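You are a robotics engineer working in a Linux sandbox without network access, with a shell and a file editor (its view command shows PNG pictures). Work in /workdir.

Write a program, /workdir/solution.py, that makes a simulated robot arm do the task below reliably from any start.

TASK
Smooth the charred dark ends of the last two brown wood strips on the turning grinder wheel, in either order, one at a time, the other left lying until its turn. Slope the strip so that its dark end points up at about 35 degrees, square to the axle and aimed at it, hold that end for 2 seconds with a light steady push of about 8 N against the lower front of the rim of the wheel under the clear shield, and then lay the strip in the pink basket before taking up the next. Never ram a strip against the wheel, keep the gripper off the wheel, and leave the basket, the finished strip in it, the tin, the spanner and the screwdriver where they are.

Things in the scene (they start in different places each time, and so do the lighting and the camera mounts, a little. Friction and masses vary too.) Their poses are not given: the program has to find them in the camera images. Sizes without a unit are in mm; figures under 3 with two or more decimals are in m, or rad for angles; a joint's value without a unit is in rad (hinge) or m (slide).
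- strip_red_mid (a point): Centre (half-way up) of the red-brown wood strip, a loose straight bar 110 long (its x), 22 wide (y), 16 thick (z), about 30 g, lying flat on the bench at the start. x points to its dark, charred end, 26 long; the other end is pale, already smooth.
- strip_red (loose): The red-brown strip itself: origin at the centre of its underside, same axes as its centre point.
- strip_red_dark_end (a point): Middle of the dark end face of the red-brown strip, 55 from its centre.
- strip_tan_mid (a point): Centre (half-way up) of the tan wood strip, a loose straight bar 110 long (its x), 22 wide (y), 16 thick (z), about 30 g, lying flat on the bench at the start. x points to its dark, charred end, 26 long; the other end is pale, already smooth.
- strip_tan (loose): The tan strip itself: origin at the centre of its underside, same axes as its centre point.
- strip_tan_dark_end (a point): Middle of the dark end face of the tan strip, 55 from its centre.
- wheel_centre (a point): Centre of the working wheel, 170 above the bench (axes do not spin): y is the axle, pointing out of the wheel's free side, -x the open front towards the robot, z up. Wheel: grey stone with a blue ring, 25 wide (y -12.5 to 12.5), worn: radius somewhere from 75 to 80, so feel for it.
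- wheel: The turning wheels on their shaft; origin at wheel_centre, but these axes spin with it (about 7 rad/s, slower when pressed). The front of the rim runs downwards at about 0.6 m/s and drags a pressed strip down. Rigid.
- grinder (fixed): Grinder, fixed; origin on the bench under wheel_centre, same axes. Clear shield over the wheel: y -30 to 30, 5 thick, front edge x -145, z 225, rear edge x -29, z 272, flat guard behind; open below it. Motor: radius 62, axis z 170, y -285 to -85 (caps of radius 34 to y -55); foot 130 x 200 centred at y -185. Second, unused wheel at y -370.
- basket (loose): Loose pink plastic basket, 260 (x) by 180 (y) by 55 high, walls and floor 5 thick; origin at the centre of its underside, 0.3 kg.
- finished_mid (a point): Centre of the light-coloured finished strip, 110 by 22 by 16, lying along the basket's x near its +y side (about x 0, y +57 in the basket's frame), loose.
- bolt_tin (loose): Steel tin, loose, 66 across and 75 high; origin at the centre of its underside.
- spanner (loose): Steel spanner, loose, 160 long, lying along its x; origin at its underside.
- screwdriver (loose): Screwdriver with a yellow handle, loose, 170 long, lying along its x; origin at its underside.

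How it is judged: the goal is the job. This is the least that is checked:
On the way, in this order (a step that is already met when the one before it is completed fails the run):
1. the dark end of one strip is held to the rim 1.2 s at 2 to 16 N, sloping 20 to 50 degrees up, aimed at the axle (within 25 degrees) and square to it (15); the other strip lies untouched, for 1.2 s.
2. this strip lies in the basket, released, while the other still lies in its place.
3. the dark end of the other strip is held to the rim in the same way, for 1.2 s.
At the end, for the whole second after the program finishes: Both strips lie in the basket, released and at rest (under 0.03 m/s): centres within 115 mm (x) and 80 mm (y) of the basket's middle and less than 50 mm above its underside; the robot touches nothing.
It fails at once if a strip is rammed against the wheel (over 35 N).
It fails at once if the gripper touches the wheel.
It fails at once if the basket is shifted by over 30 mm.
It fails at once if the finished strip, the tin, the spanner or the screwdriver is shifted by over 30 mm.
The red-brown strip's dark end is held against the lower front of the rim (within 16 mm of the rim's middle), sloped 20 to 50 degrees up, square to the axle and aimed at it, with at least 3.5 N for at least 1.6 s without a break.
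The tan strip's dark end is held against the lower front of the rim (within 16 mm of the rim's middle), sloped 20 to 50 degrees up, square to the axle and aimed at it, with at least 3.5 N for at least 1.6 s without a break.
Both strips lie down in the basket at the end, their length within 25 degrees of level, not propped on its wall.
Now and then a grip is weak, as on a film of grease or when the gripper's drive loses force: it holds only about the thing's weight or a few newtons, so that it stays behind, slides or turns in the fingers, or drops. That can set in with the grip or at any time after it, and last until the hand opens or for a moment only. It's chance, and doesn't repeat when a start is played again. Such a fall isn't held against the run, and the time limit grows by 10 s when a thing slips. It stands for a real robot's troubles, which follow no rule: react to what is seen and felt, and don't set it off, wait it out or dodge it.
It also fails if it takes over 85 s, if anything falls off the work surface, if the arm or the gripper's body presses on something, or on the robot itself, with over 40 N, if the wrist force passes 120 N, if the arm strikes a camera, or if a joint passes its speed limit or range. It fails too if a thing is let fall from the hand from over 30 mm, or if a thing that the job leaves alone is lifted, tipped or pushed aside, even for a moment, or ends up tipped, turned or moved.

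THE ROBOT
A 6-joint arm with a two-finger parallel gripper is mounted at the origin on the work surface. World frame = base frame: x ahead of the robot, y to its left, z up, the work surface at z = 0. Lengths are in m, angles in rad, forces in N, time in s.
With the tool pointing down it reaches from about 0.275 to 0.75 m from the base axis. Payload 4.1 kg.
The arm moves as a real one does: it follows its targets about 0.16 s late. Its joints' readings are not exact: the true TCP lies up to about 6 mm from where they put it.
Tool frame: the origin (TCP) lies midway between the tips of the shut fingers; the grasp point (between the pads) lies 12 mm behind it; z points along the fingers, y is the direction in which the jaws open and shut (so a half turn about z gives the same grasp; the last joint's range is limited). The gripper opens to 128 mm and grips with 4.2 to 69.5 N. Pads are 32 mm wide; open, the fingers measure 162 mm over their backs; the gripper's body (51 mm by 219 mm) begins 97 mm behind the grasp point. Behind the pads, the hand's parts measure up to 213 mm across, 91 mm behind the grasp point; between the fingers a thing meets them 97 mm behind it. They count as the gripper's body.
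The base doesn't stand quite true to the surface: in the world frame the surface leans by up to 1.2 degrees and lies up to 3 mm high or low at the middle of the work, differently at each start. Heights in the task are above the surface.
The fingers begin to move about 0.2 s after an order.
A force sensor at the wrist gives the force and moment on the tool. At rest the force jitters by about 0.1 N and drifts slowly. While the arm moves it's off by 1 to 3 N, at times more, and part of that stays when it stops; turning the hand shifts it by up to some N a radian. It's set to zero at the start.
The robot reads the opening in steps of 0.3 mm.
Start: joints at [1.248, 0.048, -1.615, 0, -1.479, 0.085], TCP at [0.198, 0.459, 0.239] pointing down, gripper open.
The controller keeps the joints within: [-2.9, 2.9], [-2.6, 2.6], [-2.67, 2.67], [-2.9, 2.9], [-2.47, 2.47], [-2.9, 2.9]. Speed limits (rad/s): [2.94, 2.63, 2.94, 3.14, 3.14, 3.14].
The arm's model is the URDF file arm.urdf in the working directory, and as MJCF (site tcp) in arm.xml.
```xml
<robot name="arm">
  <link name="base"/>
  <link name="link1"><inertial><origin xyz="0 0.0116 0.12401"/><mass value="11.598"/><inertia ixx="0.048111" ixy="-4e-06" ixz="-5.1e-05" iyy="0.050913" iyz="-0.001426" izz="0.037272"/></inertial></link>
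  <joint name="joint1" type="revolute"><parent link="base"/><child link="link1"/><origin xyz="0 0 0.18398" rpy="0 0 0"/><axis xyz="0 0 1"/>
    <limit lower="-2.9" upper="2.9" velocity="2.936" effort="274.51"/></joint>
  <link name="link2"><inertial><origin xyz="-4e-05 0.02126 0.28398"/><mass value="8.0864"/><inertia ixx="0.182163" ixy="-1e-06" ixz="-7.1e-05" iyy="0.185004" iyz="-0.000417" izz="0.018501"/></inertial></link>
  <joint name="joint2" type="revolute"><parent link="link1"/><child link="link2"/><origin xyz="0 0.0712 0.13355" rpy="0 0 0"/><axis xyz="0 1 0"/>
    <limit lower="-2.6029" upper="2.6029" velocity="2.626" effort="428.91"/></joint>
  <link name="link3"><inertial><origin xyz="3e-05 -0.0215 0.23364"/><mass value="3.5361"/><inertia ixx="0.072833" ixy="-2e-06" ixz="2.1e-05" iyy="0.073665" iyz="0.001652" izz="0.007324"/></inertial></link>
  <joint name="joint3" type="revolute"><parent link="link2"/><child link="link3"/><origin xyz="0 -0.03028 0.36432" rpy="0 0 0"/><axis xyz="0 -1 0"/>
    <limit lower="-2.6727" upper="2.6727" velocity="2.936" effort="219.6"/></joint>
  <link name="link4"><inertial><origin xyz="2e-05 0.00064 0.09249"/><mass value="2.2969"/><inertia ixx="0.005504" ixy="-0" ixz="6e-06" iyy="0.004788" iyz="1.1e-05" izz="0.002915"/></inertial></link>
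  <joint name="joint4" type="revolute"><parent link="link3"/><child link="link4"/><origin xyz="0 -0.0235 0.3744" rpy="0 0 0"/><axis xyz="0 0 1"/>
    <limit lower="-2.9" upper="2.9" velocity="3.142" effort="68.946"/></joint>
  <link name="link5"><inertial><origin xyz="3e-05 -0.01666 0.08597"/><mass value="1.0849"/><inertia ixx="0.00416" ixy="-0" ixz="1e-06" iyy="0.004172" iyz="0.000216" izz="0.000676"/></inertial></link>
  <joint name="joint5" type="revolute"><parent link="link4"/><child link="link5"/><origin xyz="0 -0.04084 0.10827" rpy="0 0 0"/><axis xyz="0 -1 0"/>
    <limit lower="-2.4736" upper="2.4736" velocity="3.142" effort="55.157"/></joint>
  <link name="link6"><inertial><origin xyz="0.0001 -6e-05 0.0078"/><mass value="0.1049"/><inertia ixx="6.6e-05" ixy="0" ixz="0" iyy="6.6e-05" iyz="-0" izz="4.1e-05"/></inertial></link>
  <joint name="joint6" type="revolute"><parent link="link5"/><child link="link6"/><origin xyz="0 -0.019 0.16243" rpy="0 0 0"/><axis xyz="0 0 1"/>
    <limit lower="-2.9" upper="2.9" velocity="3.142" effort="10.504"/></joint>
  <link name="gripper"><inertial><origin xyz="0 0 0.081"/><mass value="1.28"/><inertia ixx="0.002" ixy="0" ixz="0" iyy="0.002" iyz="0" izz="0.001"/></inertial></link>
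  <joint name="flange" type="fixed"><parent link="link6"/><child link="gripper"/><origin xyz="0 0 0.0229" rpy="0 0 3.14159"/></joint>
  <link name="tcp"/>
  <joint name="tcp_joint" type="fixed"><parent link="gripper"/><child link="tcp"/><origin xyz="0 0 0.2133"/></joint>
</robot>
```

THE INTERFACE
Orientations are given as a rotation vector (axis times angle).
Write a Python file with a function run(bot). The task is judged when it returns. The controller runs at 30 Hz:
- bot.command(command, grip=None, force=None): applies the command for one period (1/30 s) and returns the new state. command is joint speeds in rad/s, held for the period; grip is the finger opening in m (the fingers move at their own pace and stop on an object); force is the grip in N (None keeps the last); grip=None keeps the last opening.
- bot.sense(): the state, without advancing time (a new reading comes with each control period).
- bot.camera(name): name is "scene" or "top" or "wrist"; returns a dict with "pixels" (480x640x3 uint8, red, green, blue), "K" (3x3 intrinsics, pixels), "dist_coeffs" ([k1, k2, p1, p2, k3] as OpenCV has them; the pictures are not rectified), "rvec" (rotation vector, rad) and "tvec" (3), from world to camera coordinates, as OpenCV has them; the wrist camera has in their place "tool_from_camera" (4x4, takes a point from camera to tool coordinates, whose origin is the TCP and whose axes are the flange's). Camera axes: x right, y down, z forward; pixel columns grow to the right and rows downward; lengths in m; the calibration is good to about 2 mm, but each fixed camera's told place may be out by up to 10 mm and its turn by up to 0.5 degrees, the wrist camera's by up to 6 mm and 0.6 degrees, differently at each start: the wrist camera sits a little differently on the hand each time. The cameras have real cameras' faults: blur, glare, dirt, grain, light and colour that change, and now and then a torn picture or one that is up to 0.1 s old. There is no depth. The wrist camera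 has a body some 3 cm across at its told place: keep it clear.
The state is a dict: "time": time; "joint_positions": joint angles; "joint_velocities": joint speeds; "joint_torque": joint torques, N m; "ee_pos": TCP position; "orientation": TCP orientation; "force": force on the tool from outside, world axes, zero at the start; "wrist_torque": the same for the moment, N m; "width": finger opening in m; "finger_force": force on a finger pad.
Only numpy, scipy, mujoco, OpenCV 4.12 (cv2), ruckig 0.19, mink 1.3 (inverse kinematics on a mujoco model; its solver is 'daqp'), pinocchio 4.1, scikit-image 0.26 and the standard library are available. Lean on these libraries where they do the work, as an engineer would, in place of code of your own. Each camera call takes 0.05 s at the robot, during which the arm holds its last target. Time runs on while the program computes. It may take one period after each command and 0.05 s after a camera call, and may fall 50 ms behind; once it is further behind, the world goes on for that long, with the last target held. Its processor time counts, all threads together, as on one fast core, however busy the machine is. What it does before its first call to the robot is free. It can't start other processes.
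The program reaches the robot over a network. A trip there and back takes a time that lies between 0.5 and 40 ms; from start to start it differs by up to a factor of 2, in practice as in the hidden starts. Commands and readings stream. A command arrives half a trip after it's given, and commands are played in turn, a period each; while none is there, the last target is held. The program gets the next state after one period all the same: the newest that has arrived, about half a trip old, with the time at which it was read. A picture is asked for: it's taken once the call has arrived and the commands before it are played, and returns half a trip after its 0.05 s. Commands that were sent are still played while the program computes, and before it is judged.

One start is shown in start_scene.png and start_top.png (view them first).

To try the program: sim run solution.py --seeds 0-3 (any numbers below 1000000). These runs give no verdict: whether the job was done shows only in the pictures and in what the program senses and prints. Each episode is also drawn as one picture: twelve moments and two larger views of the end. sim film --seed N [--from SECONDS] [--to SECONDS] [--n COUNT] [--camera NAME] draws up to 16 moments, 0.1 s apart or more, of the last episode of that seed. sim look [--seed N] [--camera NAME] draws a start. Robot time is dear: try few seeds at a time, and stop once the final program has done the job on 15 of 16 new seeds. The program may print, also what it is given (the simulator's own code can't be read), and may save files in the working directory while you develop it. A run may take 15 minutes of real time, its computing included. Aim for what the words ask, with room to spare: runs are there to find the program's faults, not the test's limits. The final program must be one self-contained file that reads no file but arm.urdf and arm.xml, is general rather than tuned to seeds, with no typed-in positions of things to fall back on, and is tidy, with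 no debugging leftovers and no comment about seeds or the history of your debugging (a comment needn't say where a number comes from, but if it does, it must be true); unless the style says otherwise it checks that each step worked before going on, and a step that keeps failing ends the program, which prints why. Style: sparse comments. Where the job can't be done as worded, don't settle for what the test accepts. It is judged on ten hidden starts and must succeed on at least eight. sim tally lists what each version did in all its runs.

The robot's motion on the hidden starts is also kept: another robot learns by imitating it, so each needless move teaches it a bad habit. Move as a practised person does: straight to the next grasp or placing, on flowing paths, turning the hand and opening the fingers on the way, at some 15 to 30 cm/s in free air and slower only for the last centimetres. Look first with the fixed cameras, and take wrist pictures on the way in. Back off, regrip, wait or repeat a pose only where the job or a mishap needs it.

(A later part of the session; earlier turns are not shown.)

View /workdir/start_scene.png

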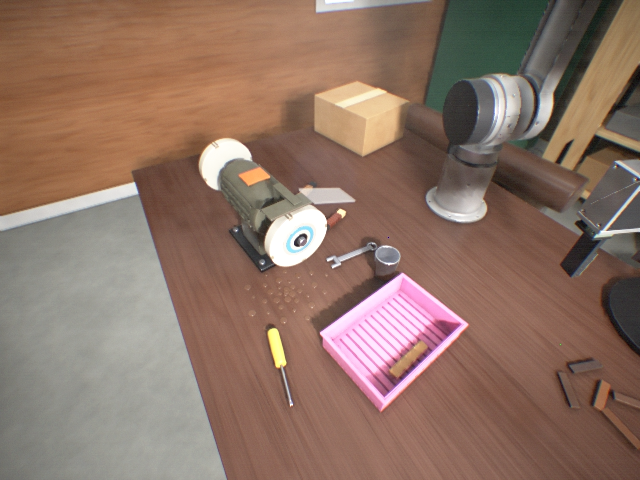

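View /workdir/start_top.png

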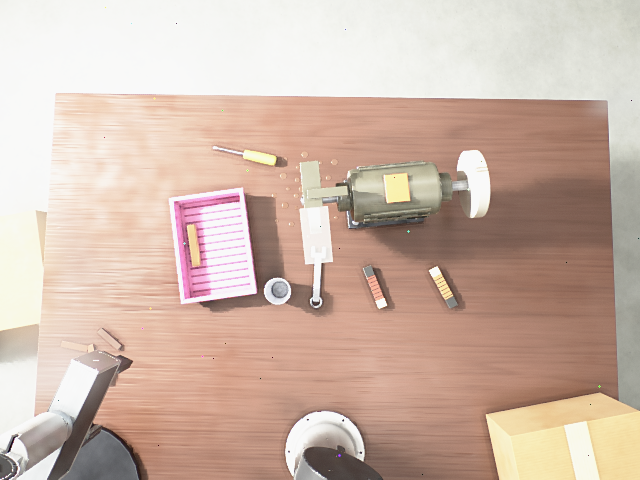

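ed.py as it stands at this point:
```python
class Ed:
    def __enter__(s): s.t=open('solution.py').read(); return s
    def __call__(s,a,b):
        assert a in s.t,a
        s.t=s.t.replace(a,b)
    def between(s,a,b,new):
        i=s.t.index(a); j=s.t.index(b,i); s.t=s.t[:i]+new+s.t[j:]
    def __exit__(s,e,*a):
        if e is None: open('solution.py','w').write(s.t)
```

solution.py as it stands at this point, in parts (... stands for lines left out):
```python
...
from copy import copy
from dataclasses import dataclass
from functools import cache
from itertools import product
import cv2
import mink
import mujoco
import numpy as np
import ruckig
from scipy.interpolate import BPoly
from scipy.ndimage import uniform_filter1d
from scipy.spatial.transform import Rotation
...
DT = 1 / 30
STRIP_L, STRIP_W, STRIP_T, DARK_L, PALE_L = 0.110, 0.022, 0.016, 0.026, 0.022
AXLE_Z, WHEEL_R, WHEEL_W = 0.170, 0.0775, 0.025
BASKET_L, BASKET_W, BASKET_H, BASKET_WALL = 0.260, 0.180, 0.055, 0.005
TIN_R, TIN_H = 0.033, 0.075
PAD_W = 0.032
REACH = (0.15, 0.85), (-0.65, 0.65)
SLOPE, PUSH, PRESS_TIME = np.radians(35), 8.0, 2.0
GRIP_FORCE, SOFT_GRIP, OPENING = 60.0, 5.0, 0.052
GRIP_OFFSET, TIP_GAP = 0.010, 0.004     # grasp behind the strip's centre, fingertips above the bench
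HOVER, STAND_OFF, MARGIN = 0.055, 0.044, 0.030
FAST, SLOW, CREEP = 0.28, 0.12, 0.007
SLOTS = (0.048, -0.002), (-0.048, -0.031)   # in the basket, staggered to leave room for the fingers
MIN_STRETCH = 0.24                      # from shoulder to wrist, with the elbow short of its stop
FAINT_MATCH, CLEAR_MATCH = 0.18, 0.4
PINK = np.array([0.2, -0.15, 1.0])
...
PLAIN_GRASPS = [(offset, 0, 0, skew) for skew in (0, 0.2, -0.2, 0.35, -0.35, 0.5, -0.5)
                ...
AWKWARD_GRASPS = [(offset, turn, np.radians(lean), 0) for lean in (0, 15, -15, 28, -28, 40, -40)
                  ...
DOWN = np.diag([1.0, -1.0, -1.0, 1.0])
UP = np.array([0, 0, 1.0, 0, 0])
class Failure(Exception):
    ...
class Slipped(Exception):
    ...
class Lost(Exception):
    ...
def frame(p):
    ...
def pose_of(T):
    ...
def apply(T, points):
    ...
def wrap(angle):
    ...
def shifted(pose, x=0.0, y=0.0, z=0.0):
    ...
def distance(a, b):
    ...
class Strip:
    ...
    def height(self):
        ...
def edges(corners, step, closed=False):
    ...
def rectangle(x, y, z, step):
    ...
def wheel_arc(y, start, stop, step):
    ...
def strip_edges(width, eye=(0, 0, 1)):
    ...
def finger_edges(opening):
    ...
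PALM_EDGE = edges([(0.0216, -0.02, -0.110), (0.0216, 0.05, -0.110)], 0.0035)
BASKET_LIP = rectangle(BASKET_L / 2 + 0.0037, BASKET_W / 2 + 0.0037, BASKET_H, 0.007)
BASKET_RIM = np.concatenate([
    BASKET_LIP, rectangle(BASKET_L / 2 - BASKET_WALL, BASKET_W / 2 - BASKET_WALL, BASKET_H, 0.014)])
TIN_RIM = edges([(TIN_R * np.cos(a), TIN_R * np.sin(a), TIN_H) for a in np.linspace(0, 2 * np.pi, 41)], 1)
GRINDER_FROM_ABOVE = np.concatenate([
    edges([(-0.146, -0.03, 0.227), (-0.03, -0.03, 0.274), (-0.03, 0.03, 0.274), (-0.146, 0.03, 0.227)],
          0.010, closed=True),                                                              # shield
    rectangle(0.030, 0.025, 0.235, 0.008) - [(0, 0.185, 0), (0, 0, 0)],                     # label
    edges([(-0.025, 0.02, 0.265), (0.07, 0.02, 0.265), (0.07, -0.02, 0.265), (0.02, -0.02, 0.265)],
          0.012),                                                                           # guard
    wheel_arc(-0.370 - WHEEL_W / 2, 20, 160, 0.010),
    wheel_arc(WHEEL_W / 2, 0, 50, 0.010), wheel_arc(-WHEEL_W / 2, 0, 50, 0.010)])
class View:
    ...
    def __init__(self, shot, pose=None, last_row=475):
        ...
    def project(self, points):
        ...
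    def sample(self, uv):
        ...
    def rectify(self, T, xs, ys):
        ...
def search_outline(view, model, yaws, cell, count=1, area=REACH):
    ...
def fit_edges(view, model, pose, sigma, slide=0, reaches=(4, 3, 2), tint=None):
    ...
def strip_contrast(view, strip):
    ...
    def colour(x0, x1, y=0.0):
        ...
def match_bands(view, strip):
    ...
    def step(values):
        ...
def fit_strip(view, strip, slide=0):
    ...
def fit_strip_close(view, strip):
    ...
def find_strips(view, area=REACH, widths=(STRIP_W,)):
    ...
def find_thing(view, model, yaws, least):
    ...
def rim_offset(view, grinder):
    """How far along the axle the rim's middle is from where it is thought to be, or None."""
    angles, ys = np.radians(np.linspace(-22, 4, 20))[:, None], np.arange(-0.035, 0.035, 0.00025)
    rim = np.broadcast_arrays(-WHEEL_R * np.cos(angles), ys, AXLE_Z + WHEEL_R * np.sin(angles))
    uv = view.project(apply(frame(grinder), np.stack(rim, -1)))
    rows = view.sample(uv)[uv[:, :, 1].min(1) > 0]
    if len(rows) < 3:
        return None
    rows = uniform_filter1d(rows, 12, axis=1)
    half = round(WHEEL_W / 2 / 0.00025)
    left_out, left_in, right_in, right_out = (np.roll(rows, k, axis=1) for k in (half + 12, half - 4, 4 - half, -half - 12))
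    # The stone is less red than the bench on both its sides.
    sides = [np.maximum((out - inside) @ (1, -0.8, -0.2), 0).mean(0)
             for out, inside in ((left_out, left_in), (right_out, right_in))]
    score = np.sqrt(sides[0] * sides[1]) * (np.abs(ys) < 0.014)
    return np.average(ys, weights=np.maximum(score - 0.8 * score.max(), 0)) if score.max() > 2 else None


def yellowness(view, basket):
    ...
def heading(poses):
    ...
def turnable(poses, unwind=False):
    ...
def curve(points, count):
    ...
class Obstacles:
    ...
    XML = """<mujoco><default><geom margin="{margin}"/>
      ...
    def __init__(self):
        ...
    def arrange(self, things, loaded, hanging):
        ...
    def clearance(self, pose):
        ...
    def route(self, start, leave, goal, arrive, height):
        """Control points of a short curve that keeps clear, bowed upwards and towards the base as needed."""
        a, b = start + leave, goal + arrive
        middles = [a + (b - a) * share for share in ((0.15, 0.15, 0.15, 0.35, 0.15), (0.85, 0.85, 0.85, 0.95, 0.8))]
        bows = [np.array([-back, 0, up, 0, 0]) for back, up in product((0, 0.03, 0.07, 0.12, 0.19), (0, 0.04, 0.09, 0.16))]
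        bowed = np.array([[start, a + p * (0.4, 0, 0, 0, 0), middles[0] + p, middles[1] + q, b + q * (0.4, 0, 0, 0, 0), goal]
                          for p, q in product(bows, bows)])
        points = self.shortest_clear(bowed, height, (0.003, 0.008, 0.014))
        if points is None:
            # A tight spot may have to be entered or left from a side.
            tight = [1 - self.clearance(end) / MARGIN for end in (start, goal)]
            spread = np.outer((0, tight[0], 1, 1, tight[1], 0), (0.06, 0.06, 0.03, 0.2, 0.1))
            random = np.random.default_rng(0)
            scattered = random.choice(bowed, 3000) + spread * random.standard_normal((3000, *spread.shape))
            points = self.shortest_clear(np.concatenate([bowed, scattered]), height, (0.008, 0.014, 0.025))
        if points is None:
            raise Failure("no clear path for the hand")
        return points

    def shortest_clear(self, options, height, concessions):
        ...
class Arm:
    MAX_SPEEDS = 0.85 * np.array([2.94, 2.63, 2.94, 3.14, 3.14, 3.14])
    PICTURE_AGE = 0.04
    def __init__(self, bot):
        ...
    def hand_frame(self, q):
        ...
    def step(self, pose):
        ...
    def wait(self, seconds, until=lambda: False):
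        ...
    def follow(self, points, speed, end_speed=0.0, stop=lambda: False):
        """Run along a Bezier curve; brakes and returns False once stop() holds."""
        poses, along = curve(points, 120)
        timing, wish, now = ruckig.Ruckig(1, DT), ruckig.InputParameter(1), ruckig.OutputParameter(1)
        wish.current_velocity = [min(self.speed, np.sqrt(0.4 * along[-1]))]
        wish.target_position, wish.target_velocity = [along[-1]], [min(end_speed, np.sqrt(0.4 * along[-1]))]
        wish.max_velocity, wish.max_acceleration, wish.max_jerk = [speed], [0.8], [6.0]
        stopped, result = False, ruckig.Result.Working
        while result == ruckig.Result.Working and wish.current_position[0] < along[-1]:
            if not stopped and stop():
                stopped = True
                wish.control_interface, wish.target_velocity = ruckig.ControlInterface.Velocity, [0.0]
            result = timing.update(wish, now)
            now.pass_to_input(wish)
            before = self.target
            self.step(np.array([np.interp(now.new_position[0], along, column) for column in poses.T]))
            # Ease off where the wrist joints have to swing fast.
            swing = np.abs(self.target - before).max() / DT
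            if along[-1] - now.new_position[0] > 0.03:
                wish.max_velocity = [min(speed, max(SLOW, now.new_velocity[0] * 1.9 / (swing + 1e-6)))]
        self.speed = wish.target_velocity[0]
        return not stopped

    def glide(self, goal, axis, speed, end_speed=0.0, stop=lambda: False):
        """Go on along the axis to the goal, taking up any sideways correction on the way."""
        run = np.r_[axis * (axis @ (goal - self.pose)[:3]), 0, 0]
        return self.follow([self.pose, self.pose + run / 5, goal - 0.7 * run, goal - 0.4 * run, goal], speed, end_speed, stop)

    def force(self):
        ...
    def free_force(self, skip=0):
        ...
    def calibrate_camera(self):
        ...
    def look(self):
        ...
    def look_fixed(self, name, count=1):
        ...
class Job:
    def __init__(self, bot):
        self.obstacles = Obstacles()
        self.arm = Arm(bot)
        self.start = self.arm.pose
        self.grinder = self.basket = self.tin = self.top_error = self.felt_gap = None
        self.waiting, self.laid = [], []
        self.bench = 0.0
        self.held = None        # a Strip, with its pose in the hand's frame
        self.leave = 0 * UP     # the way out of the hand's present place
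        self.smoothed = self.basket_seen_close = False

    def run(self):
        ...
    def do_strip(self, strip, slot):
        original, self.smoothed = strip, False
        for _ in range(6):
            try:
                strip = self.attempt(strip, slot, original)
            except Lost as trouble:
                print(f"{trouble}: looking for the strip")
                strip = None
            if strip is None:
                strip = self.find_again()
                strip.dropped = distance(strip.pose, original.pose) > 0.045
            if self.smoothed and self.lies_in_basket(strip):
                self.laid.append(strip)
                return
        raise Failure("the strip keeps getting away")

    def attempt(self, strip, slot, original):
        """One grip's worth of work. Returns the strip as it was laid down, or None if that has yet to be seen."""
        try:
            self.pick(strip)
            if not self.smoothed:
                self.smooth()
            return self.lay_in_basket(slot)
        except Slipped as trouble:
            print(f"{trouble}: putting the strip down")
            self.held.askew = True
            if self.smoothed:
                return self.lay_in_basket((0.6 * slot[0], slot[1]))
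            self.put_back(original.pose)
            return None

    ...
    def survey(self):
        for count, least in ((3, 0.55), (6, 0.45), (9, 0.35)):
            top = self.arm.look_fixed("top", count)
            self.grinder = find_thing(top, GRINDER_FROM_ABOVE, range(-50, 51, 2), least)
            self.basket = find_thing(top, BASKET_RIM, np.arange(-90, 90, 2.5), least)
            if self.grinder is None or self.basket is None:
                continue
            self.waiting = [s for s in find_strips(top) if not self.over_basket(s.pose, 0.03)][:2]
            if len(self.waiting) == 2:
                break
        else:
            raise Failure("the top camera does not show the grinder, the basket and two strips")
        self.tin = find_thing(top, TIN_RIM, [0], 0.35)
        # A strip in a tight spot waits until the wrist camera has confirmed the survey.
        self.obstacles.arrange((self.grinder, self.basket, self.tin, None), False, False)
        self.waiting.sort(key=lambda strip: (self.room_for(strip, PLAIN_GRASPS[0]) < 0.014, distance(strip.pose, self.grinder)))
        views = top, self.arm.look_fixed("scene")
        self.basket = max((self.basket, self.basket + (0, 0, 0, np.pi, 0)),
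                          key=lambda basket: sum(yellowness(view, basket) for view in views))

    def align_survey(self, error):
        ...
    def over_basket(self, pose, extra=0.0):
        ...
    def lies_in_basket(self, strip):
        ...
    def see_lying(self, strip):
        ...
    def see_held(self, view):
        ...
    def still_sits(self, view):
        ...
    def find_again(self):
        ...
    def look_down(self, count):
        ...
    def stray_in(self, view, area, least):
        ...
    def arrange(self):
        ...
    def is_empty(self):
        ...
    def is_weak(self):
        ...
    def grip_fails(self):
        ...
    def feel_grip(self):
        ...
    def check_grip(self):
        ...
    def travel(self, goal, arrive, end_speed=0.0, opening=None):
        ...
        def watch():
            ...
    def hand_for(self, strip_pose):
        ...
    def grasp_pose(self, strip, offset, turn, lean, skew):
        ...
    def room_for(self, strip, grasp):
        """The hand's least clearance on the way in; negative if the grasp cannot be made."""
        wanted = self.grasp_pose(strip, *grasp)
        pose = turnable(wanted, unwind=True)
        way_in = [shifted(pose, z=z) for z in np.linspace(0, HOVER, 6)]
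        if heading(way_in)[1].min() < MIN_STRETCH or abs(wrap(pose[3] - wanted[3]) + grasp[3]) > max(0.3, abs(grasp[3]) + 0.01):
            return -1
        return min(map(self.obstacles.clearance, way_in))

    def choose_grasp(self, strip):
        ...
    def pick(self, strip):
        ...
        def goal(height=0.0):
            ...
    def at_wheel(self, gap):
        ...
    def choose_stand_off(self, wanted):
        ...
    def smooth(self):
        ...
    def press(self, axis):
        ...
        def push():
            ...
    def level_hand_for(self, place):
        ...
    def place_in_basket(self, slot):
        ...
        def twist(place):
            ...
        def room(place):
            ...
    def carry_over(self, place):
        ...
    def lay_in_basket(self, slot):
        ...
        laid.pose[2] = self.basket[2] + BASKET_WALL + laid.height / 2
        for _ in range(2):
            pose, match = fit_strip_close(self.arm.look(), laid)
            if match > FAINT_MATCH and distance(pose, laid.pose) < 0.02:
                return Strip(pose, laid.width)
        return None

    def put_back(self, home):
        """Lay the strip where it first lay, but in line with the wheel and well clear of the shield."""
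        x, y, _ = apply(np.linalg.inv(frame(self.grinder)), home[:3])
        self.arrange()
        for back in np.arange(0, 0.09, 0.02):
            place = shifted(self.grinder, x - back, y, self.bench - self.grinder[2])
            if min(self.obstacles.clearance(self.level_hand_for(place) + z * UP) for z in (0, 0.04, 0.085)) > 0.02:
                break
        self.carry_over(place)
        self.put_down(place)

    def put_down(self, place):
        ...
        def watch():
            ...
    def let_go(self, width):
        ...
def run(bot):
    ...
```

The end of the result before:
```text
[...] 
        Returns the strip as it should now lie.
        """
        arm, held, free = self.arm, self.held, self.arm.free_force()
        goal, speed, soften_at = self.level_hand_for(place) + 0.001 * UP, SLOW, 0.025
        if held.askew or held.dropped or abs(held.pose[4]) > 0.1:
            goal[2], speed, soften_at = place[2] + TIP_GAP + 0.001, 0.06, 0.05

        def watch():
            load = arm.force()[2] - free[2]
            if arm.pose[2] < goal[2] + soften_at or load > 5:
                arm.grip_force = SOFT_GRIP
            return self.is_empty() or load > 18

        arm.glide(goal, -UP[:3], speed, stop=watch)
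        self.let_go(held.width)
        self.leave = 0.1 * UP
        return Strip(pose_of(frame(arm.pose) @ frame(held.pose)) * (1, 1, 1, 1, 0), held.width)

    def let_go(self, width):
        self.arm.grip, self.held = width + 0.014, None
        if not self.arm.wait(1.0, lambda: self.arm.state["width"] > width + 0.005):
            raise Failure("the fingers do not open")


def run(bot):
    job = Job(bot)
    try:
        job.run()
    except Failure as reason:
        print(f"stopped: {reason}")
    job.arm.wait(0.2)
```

```bash
cd /workdir && python - <<'E'
from ed import Ed
with Ed() as r:
    r("""        original, self.smoothed = strip, False
""","""        self.home, self.smoothed = strip, False
""")
    r("self.attempt(strip, slot, original)","self.attempt(strip, slot)")
    r("distance(strip.pose, original.pose) > 0.045","distance(strip.pose, self.home.pose) > 0.045")
    r("def attempt(self, strip, slot, original):","def attempt(self, strip, slot):")
    r("self.put_back(original.pose)","self.put_back()")
    r("def put_back(self, home):","def put_back(self):")
    r("np.linalg.inv(frame(self.grinder)), home[:3])","np.linalg.inv(frame(self.grinder)), self.home.pose[:3])")
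    r("        self.carry_over(place)\n        self.put_down(place)","        self.carry_over(place)\n        self.home = self.put_down(place)")
    r("        self.leave = 0 * UP     # the way","        self.home = None        # the strip in work, as it last lay on a clear part of the bench\n        self.leave = 0 * UP     # the way")
    r("""        self.waiting.sort(key=lambda strip: (self.room_for(strip, PLAIN_GRASPS[0]) < 0.014, distance(strip.pose, self.grinder)))
""","""        self.waiting.sort(key=lambda strip: (self.room_for(strip, PLAIN_GRASPS[0]) < 0.014,
                                             distance(strip.pose, self.grinder)))
""")
    r("""        if heading(way_in)[1].min() < MIN_STRETCH or abs(wrap(pose[3] - wanted[3]) + grasp[3]) > max(0.3, abs(grasp[3]) + 0.01):
""","""        misfit = abs(wrap(pose[3] - wanted[3]) + grasp[3])
        if heading(way_in)[1].min() < MIN_STRETCH or misfit > max(0.3, abs(grasp[3]) + 0.01):
""")
    r("""    left_out, left_in, right_in, right_out = (np.roll(rows, k, axis=1) for k in (half + 12, half - 4, 4 - half, -half - 12))
""","""    left_out, left_in, right_in, right_out = (np.roll(rows, k, axis=1)
                                              for k in (half + 12, half - 4, 4 - half, -half - 12))
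""")
    r("""        bows = [np.array([-back, 0, up, 0, 0]) for back, up in product((0, 0.03, 0.07, 0.12, 0.19), (0, 0.04, 0.09, 0.16))]
        bowed = np.array([[start, a + p * (0.4, 0, 0, 0, 0), middles[0] + p, middles[1] + q, b + q * (0.4, 0, 0, 0, 0), goal]
""","""        bows = np.array([(-x, 0, z, 0, 0) for x, z in product((0, 0.03, 0.07, 0.12, 0.19), (0, 0.04, 0.09, 0.16))])
        at_ends = (0.4, 0, 0, 0, 0)
        bowed = np.array([[start, a + p * at_ends, middles[0] + p, middles[1] + q, b + q * at_ends, goal]
""")
    r("""            self.step(np.array""","""            self.step(np.array""") if False else None
    r("""        return self.follow([self.pose, self.pose + run / 5, goal - 0.7 * run, goal - 0.4 * run, goal], speed, end_speed, stop)
""","""        points = [self.pose, self.pose + run / 5, goal - 0.7 * run, goal - 0.4 * run, goal]
        return self.follow(points, speed, end_speed, stop)
""")
E
awk 'length>122{print FNR": "length}' solution.py
sed -i 's/chk(.back.,lambda:R.append(j.put_back(s.pose)))/j.home=s;chk("back",j.put_back);R=[j.home]/' mc2.py; python mc2.py 200
sim run solution.py --seeds 100-103
```

```text
to 535 clear [ 6.079  9.27  14.483] [182. 151.  86. 114.] ratio [1.21  1.35  1.786] t [0.009 0.498 0.807] stretch 0.365
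down 535 clear [ 9.061 10.224 14.193] [ 92. 177. 175.  75.] ratio [0.54 0.54 0.54] t [0.001 0.001 0.002] stretch 0.372
back 135 clear [-15.854  -8.775   4.845] [126. 126. 162. 195.] ratio [1.647 2.088 3.774] t [0.009 0.026 0.028] stretch 0.249
wheel 534 clear [-15.853   6.299  11.302] [126. 126. 126. 126.] ratio [1.277 2.062 3.52 ] t [0.008 0.123 0.24 ] stretch 0.234
basket 400 clear [-16.22    4.847  12.224] [126. 126. 149. 103.] ratio [1.281 1.431 1.821] t [0.019 0.177 0.243] stretch 0.239
seed 100: ran (32.42 s, 0.45 s of it while the program computed)
  peaks (forces smoothed over 0.04 s; joint_speed as a share of its limit): {'wrist_N': 8.19, 'joint_speed': 0.64}
  printed:
    strip 1 is smoothed and lies in the basket
    strip 2 is smoothed and lies in the basket
seed 101: ran (33.71 s, 0.38 s of it while the program computed)
  peaks (forces smoothed over 0.04 s; joint_speed as a share of its limit): {'wrist_N': 8.61, 'joint_speed': 0.64}
  printed:
    strip 1 is smoothed and lies in the basket
    strip 2 is smoothed and lies in the basket
seed 102: ran (33.73 s, 0.43 s of it while the program computed)
  peaks (forces smoothed over 0.04 s; joint_speed as a share of its limit): {'wrist_N': 8.33, 'joint_speed': 0.66}
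  printed:
    strip 1 is smoothed and lies in the basket
    strip 2 is smoothed and lies in the basket
seed 103: ran (33.39 s, 0.43 s of it while the program computed)
  peaks (forces smoothed over 0.04 s; joint_speed as a share of its limit): {'wrist_N': 8.27, 'joint_speed': 0.62}
  printed:
    strip 1 is smoothed and lies in the basket
    strip 2 is smoothed and lies in the basket
seed 100 drawn, picture: /workdir/pics/film_47_100.png
seed 101 drawn, picture: /workdir/pics/film_47_101.png
seed 102 drawn, picture: /workdir/pics/film_47_102.png
seed 103 drawn, picture: /workdir/pics/film_47_103.png
4 run
```

View /workdir/pics/film_47_100.png

```bash
cd /workdir && sim run solution.py --seeds 104-107 | grep -v drawn; ls pics | tail -8; sim film --help | head -20
```

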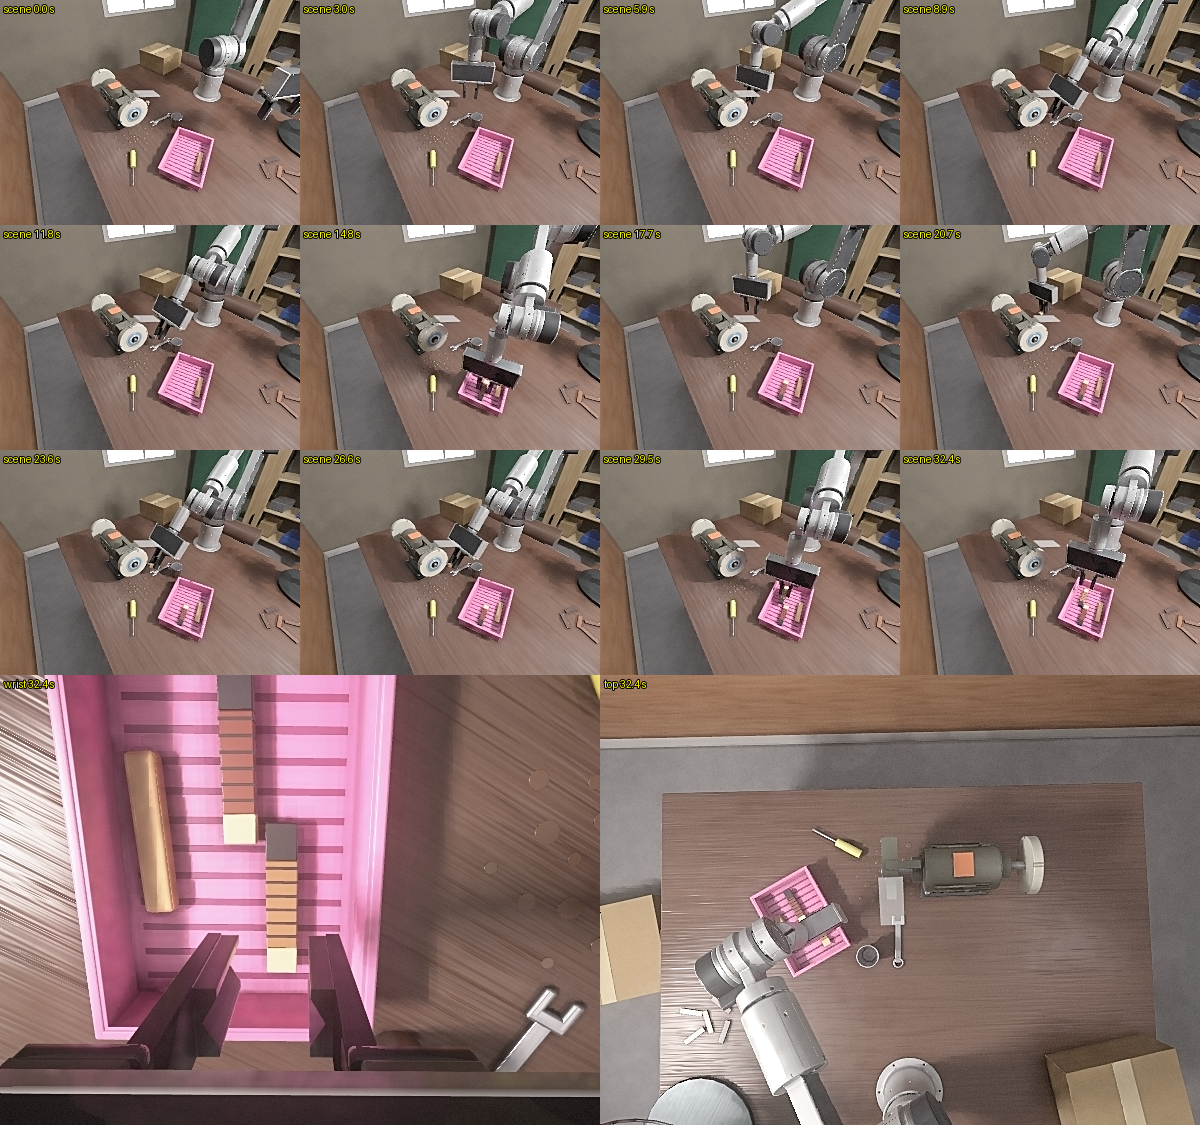

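```text
seed 104: ran (31.68 s, 0.45 s of it while the program computed)
  peaks (forces smoothed over 0.04 s; joint_speed as a share of its limit): {'wrist_N': 8.18, 'joint_speed': 0.38}
  printed:
    strip 1 is smoothed and lies in the basket
    strip 2 is smoothed and lies in the basket
seed 105: stopped at 33.73 s: the arm or the gripper's body pressed on something with over 40 N (gripper body/arm wrist3 on grinder_c8) (33.73 s, 0.72 s of it while the program computed)
  peaks (forces smoothed over 0.04 s; joint_speed as a share of its limit): {'wrist_N': 46.5, 'joint_speed': 0.59}
  printed:
    the strip has moved in the fingers: putting the strip down
    strip 1 is smoothed and lies in the basket
seed 106: ran (32.32 s, 0.37 s of it while the program computed)
  peaks (forces smoothed over 0.04 s; joint_speed as a share of its limit): {'wrist_N': 11.17, 'joint_speed': 0.53}
  printed:
    strip 1 is smoothed and lies in the basket
    strip 2 is smoothed and lies in the basket
seed 107: ran (31.11 s, 0.37 s of it while the program computed)
  peaks (forces smoothed over 0.04 s; joint_speed as a share of its limit): {'wrist_N': 8.27, 'joint_speed': 0.53}
  printed:
    strip 1 is smoothed and lies in the basket
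    strip 2 is smoothed and lies in the basket
4 run
film_51_107.png
look_1.png
look_2.png
look_3.png
look_4.png
look_5.png
look_6.png
part_0_31.png
usage: sim film [-h] [--seed SEED] [--from START] [--to STOP] [--n N]
                [--camera CAMERA]

options:
  -h, --help       show this help message and exit
  --seed SEED
  --from START
  --to STOP
  --n N
  --camera CAMERA
```

View /workdir/pics/film_51_105.png

```bash
cd /workdir && sim film --seed 105 --from 30 --to 33.7 --n 12 --camera top
```

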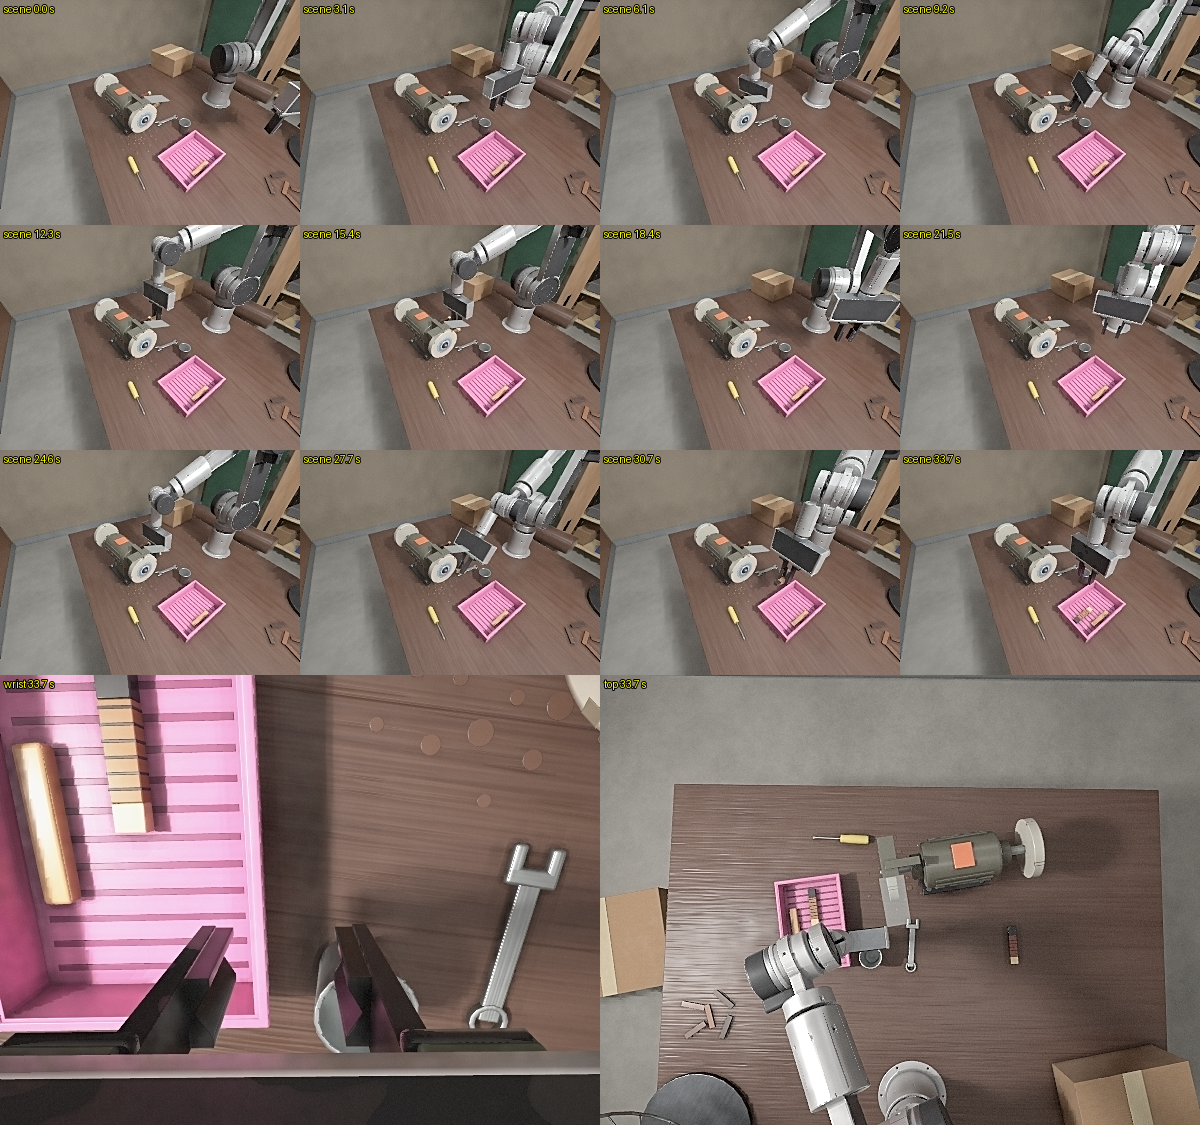

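```text
picture: /workdir/pics/part_1_105.png
```

View /workdir/pics/part_1_105.png

```bash
cd /workdir && sim film --seed 105 --from 4 --to 17 --n 16 --camera wrist; sim film --seed 105 --from 0 --to 26 --n 16 --camera top
```

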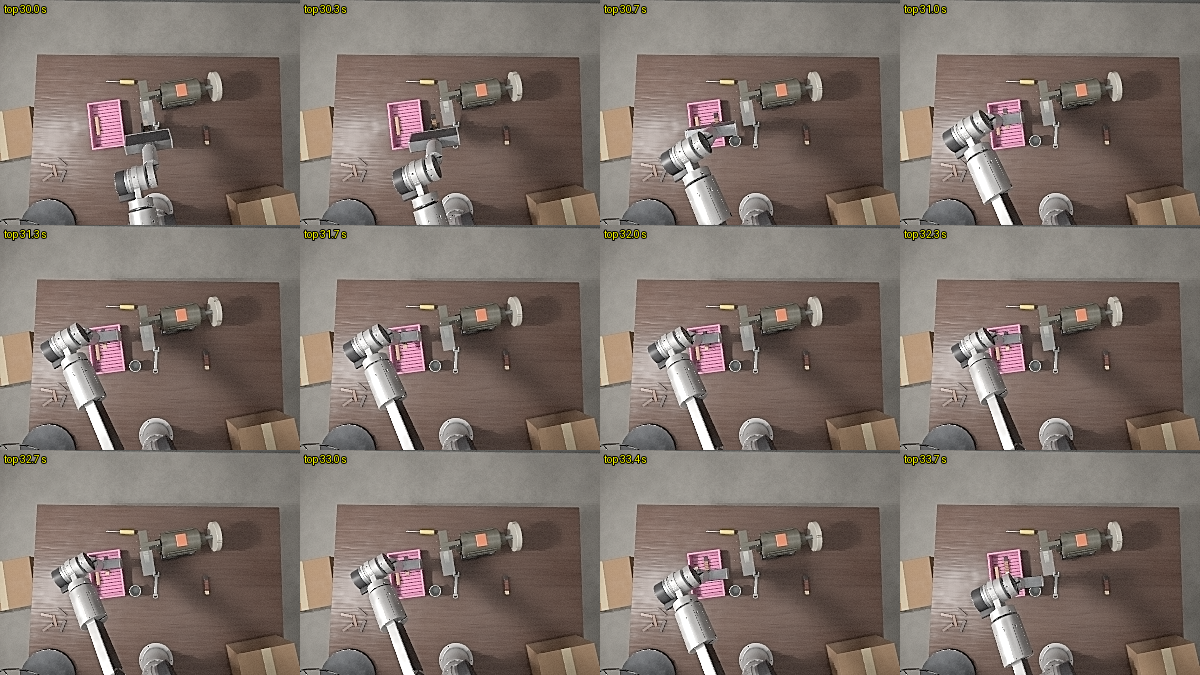

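```text
picture: /workdir/pics/part_2_105.png
picture: /workdir/pics/part_3_105.png
```

View /workdir/pics/part_2_105.png

View /workdir/pics/part_3_105.png

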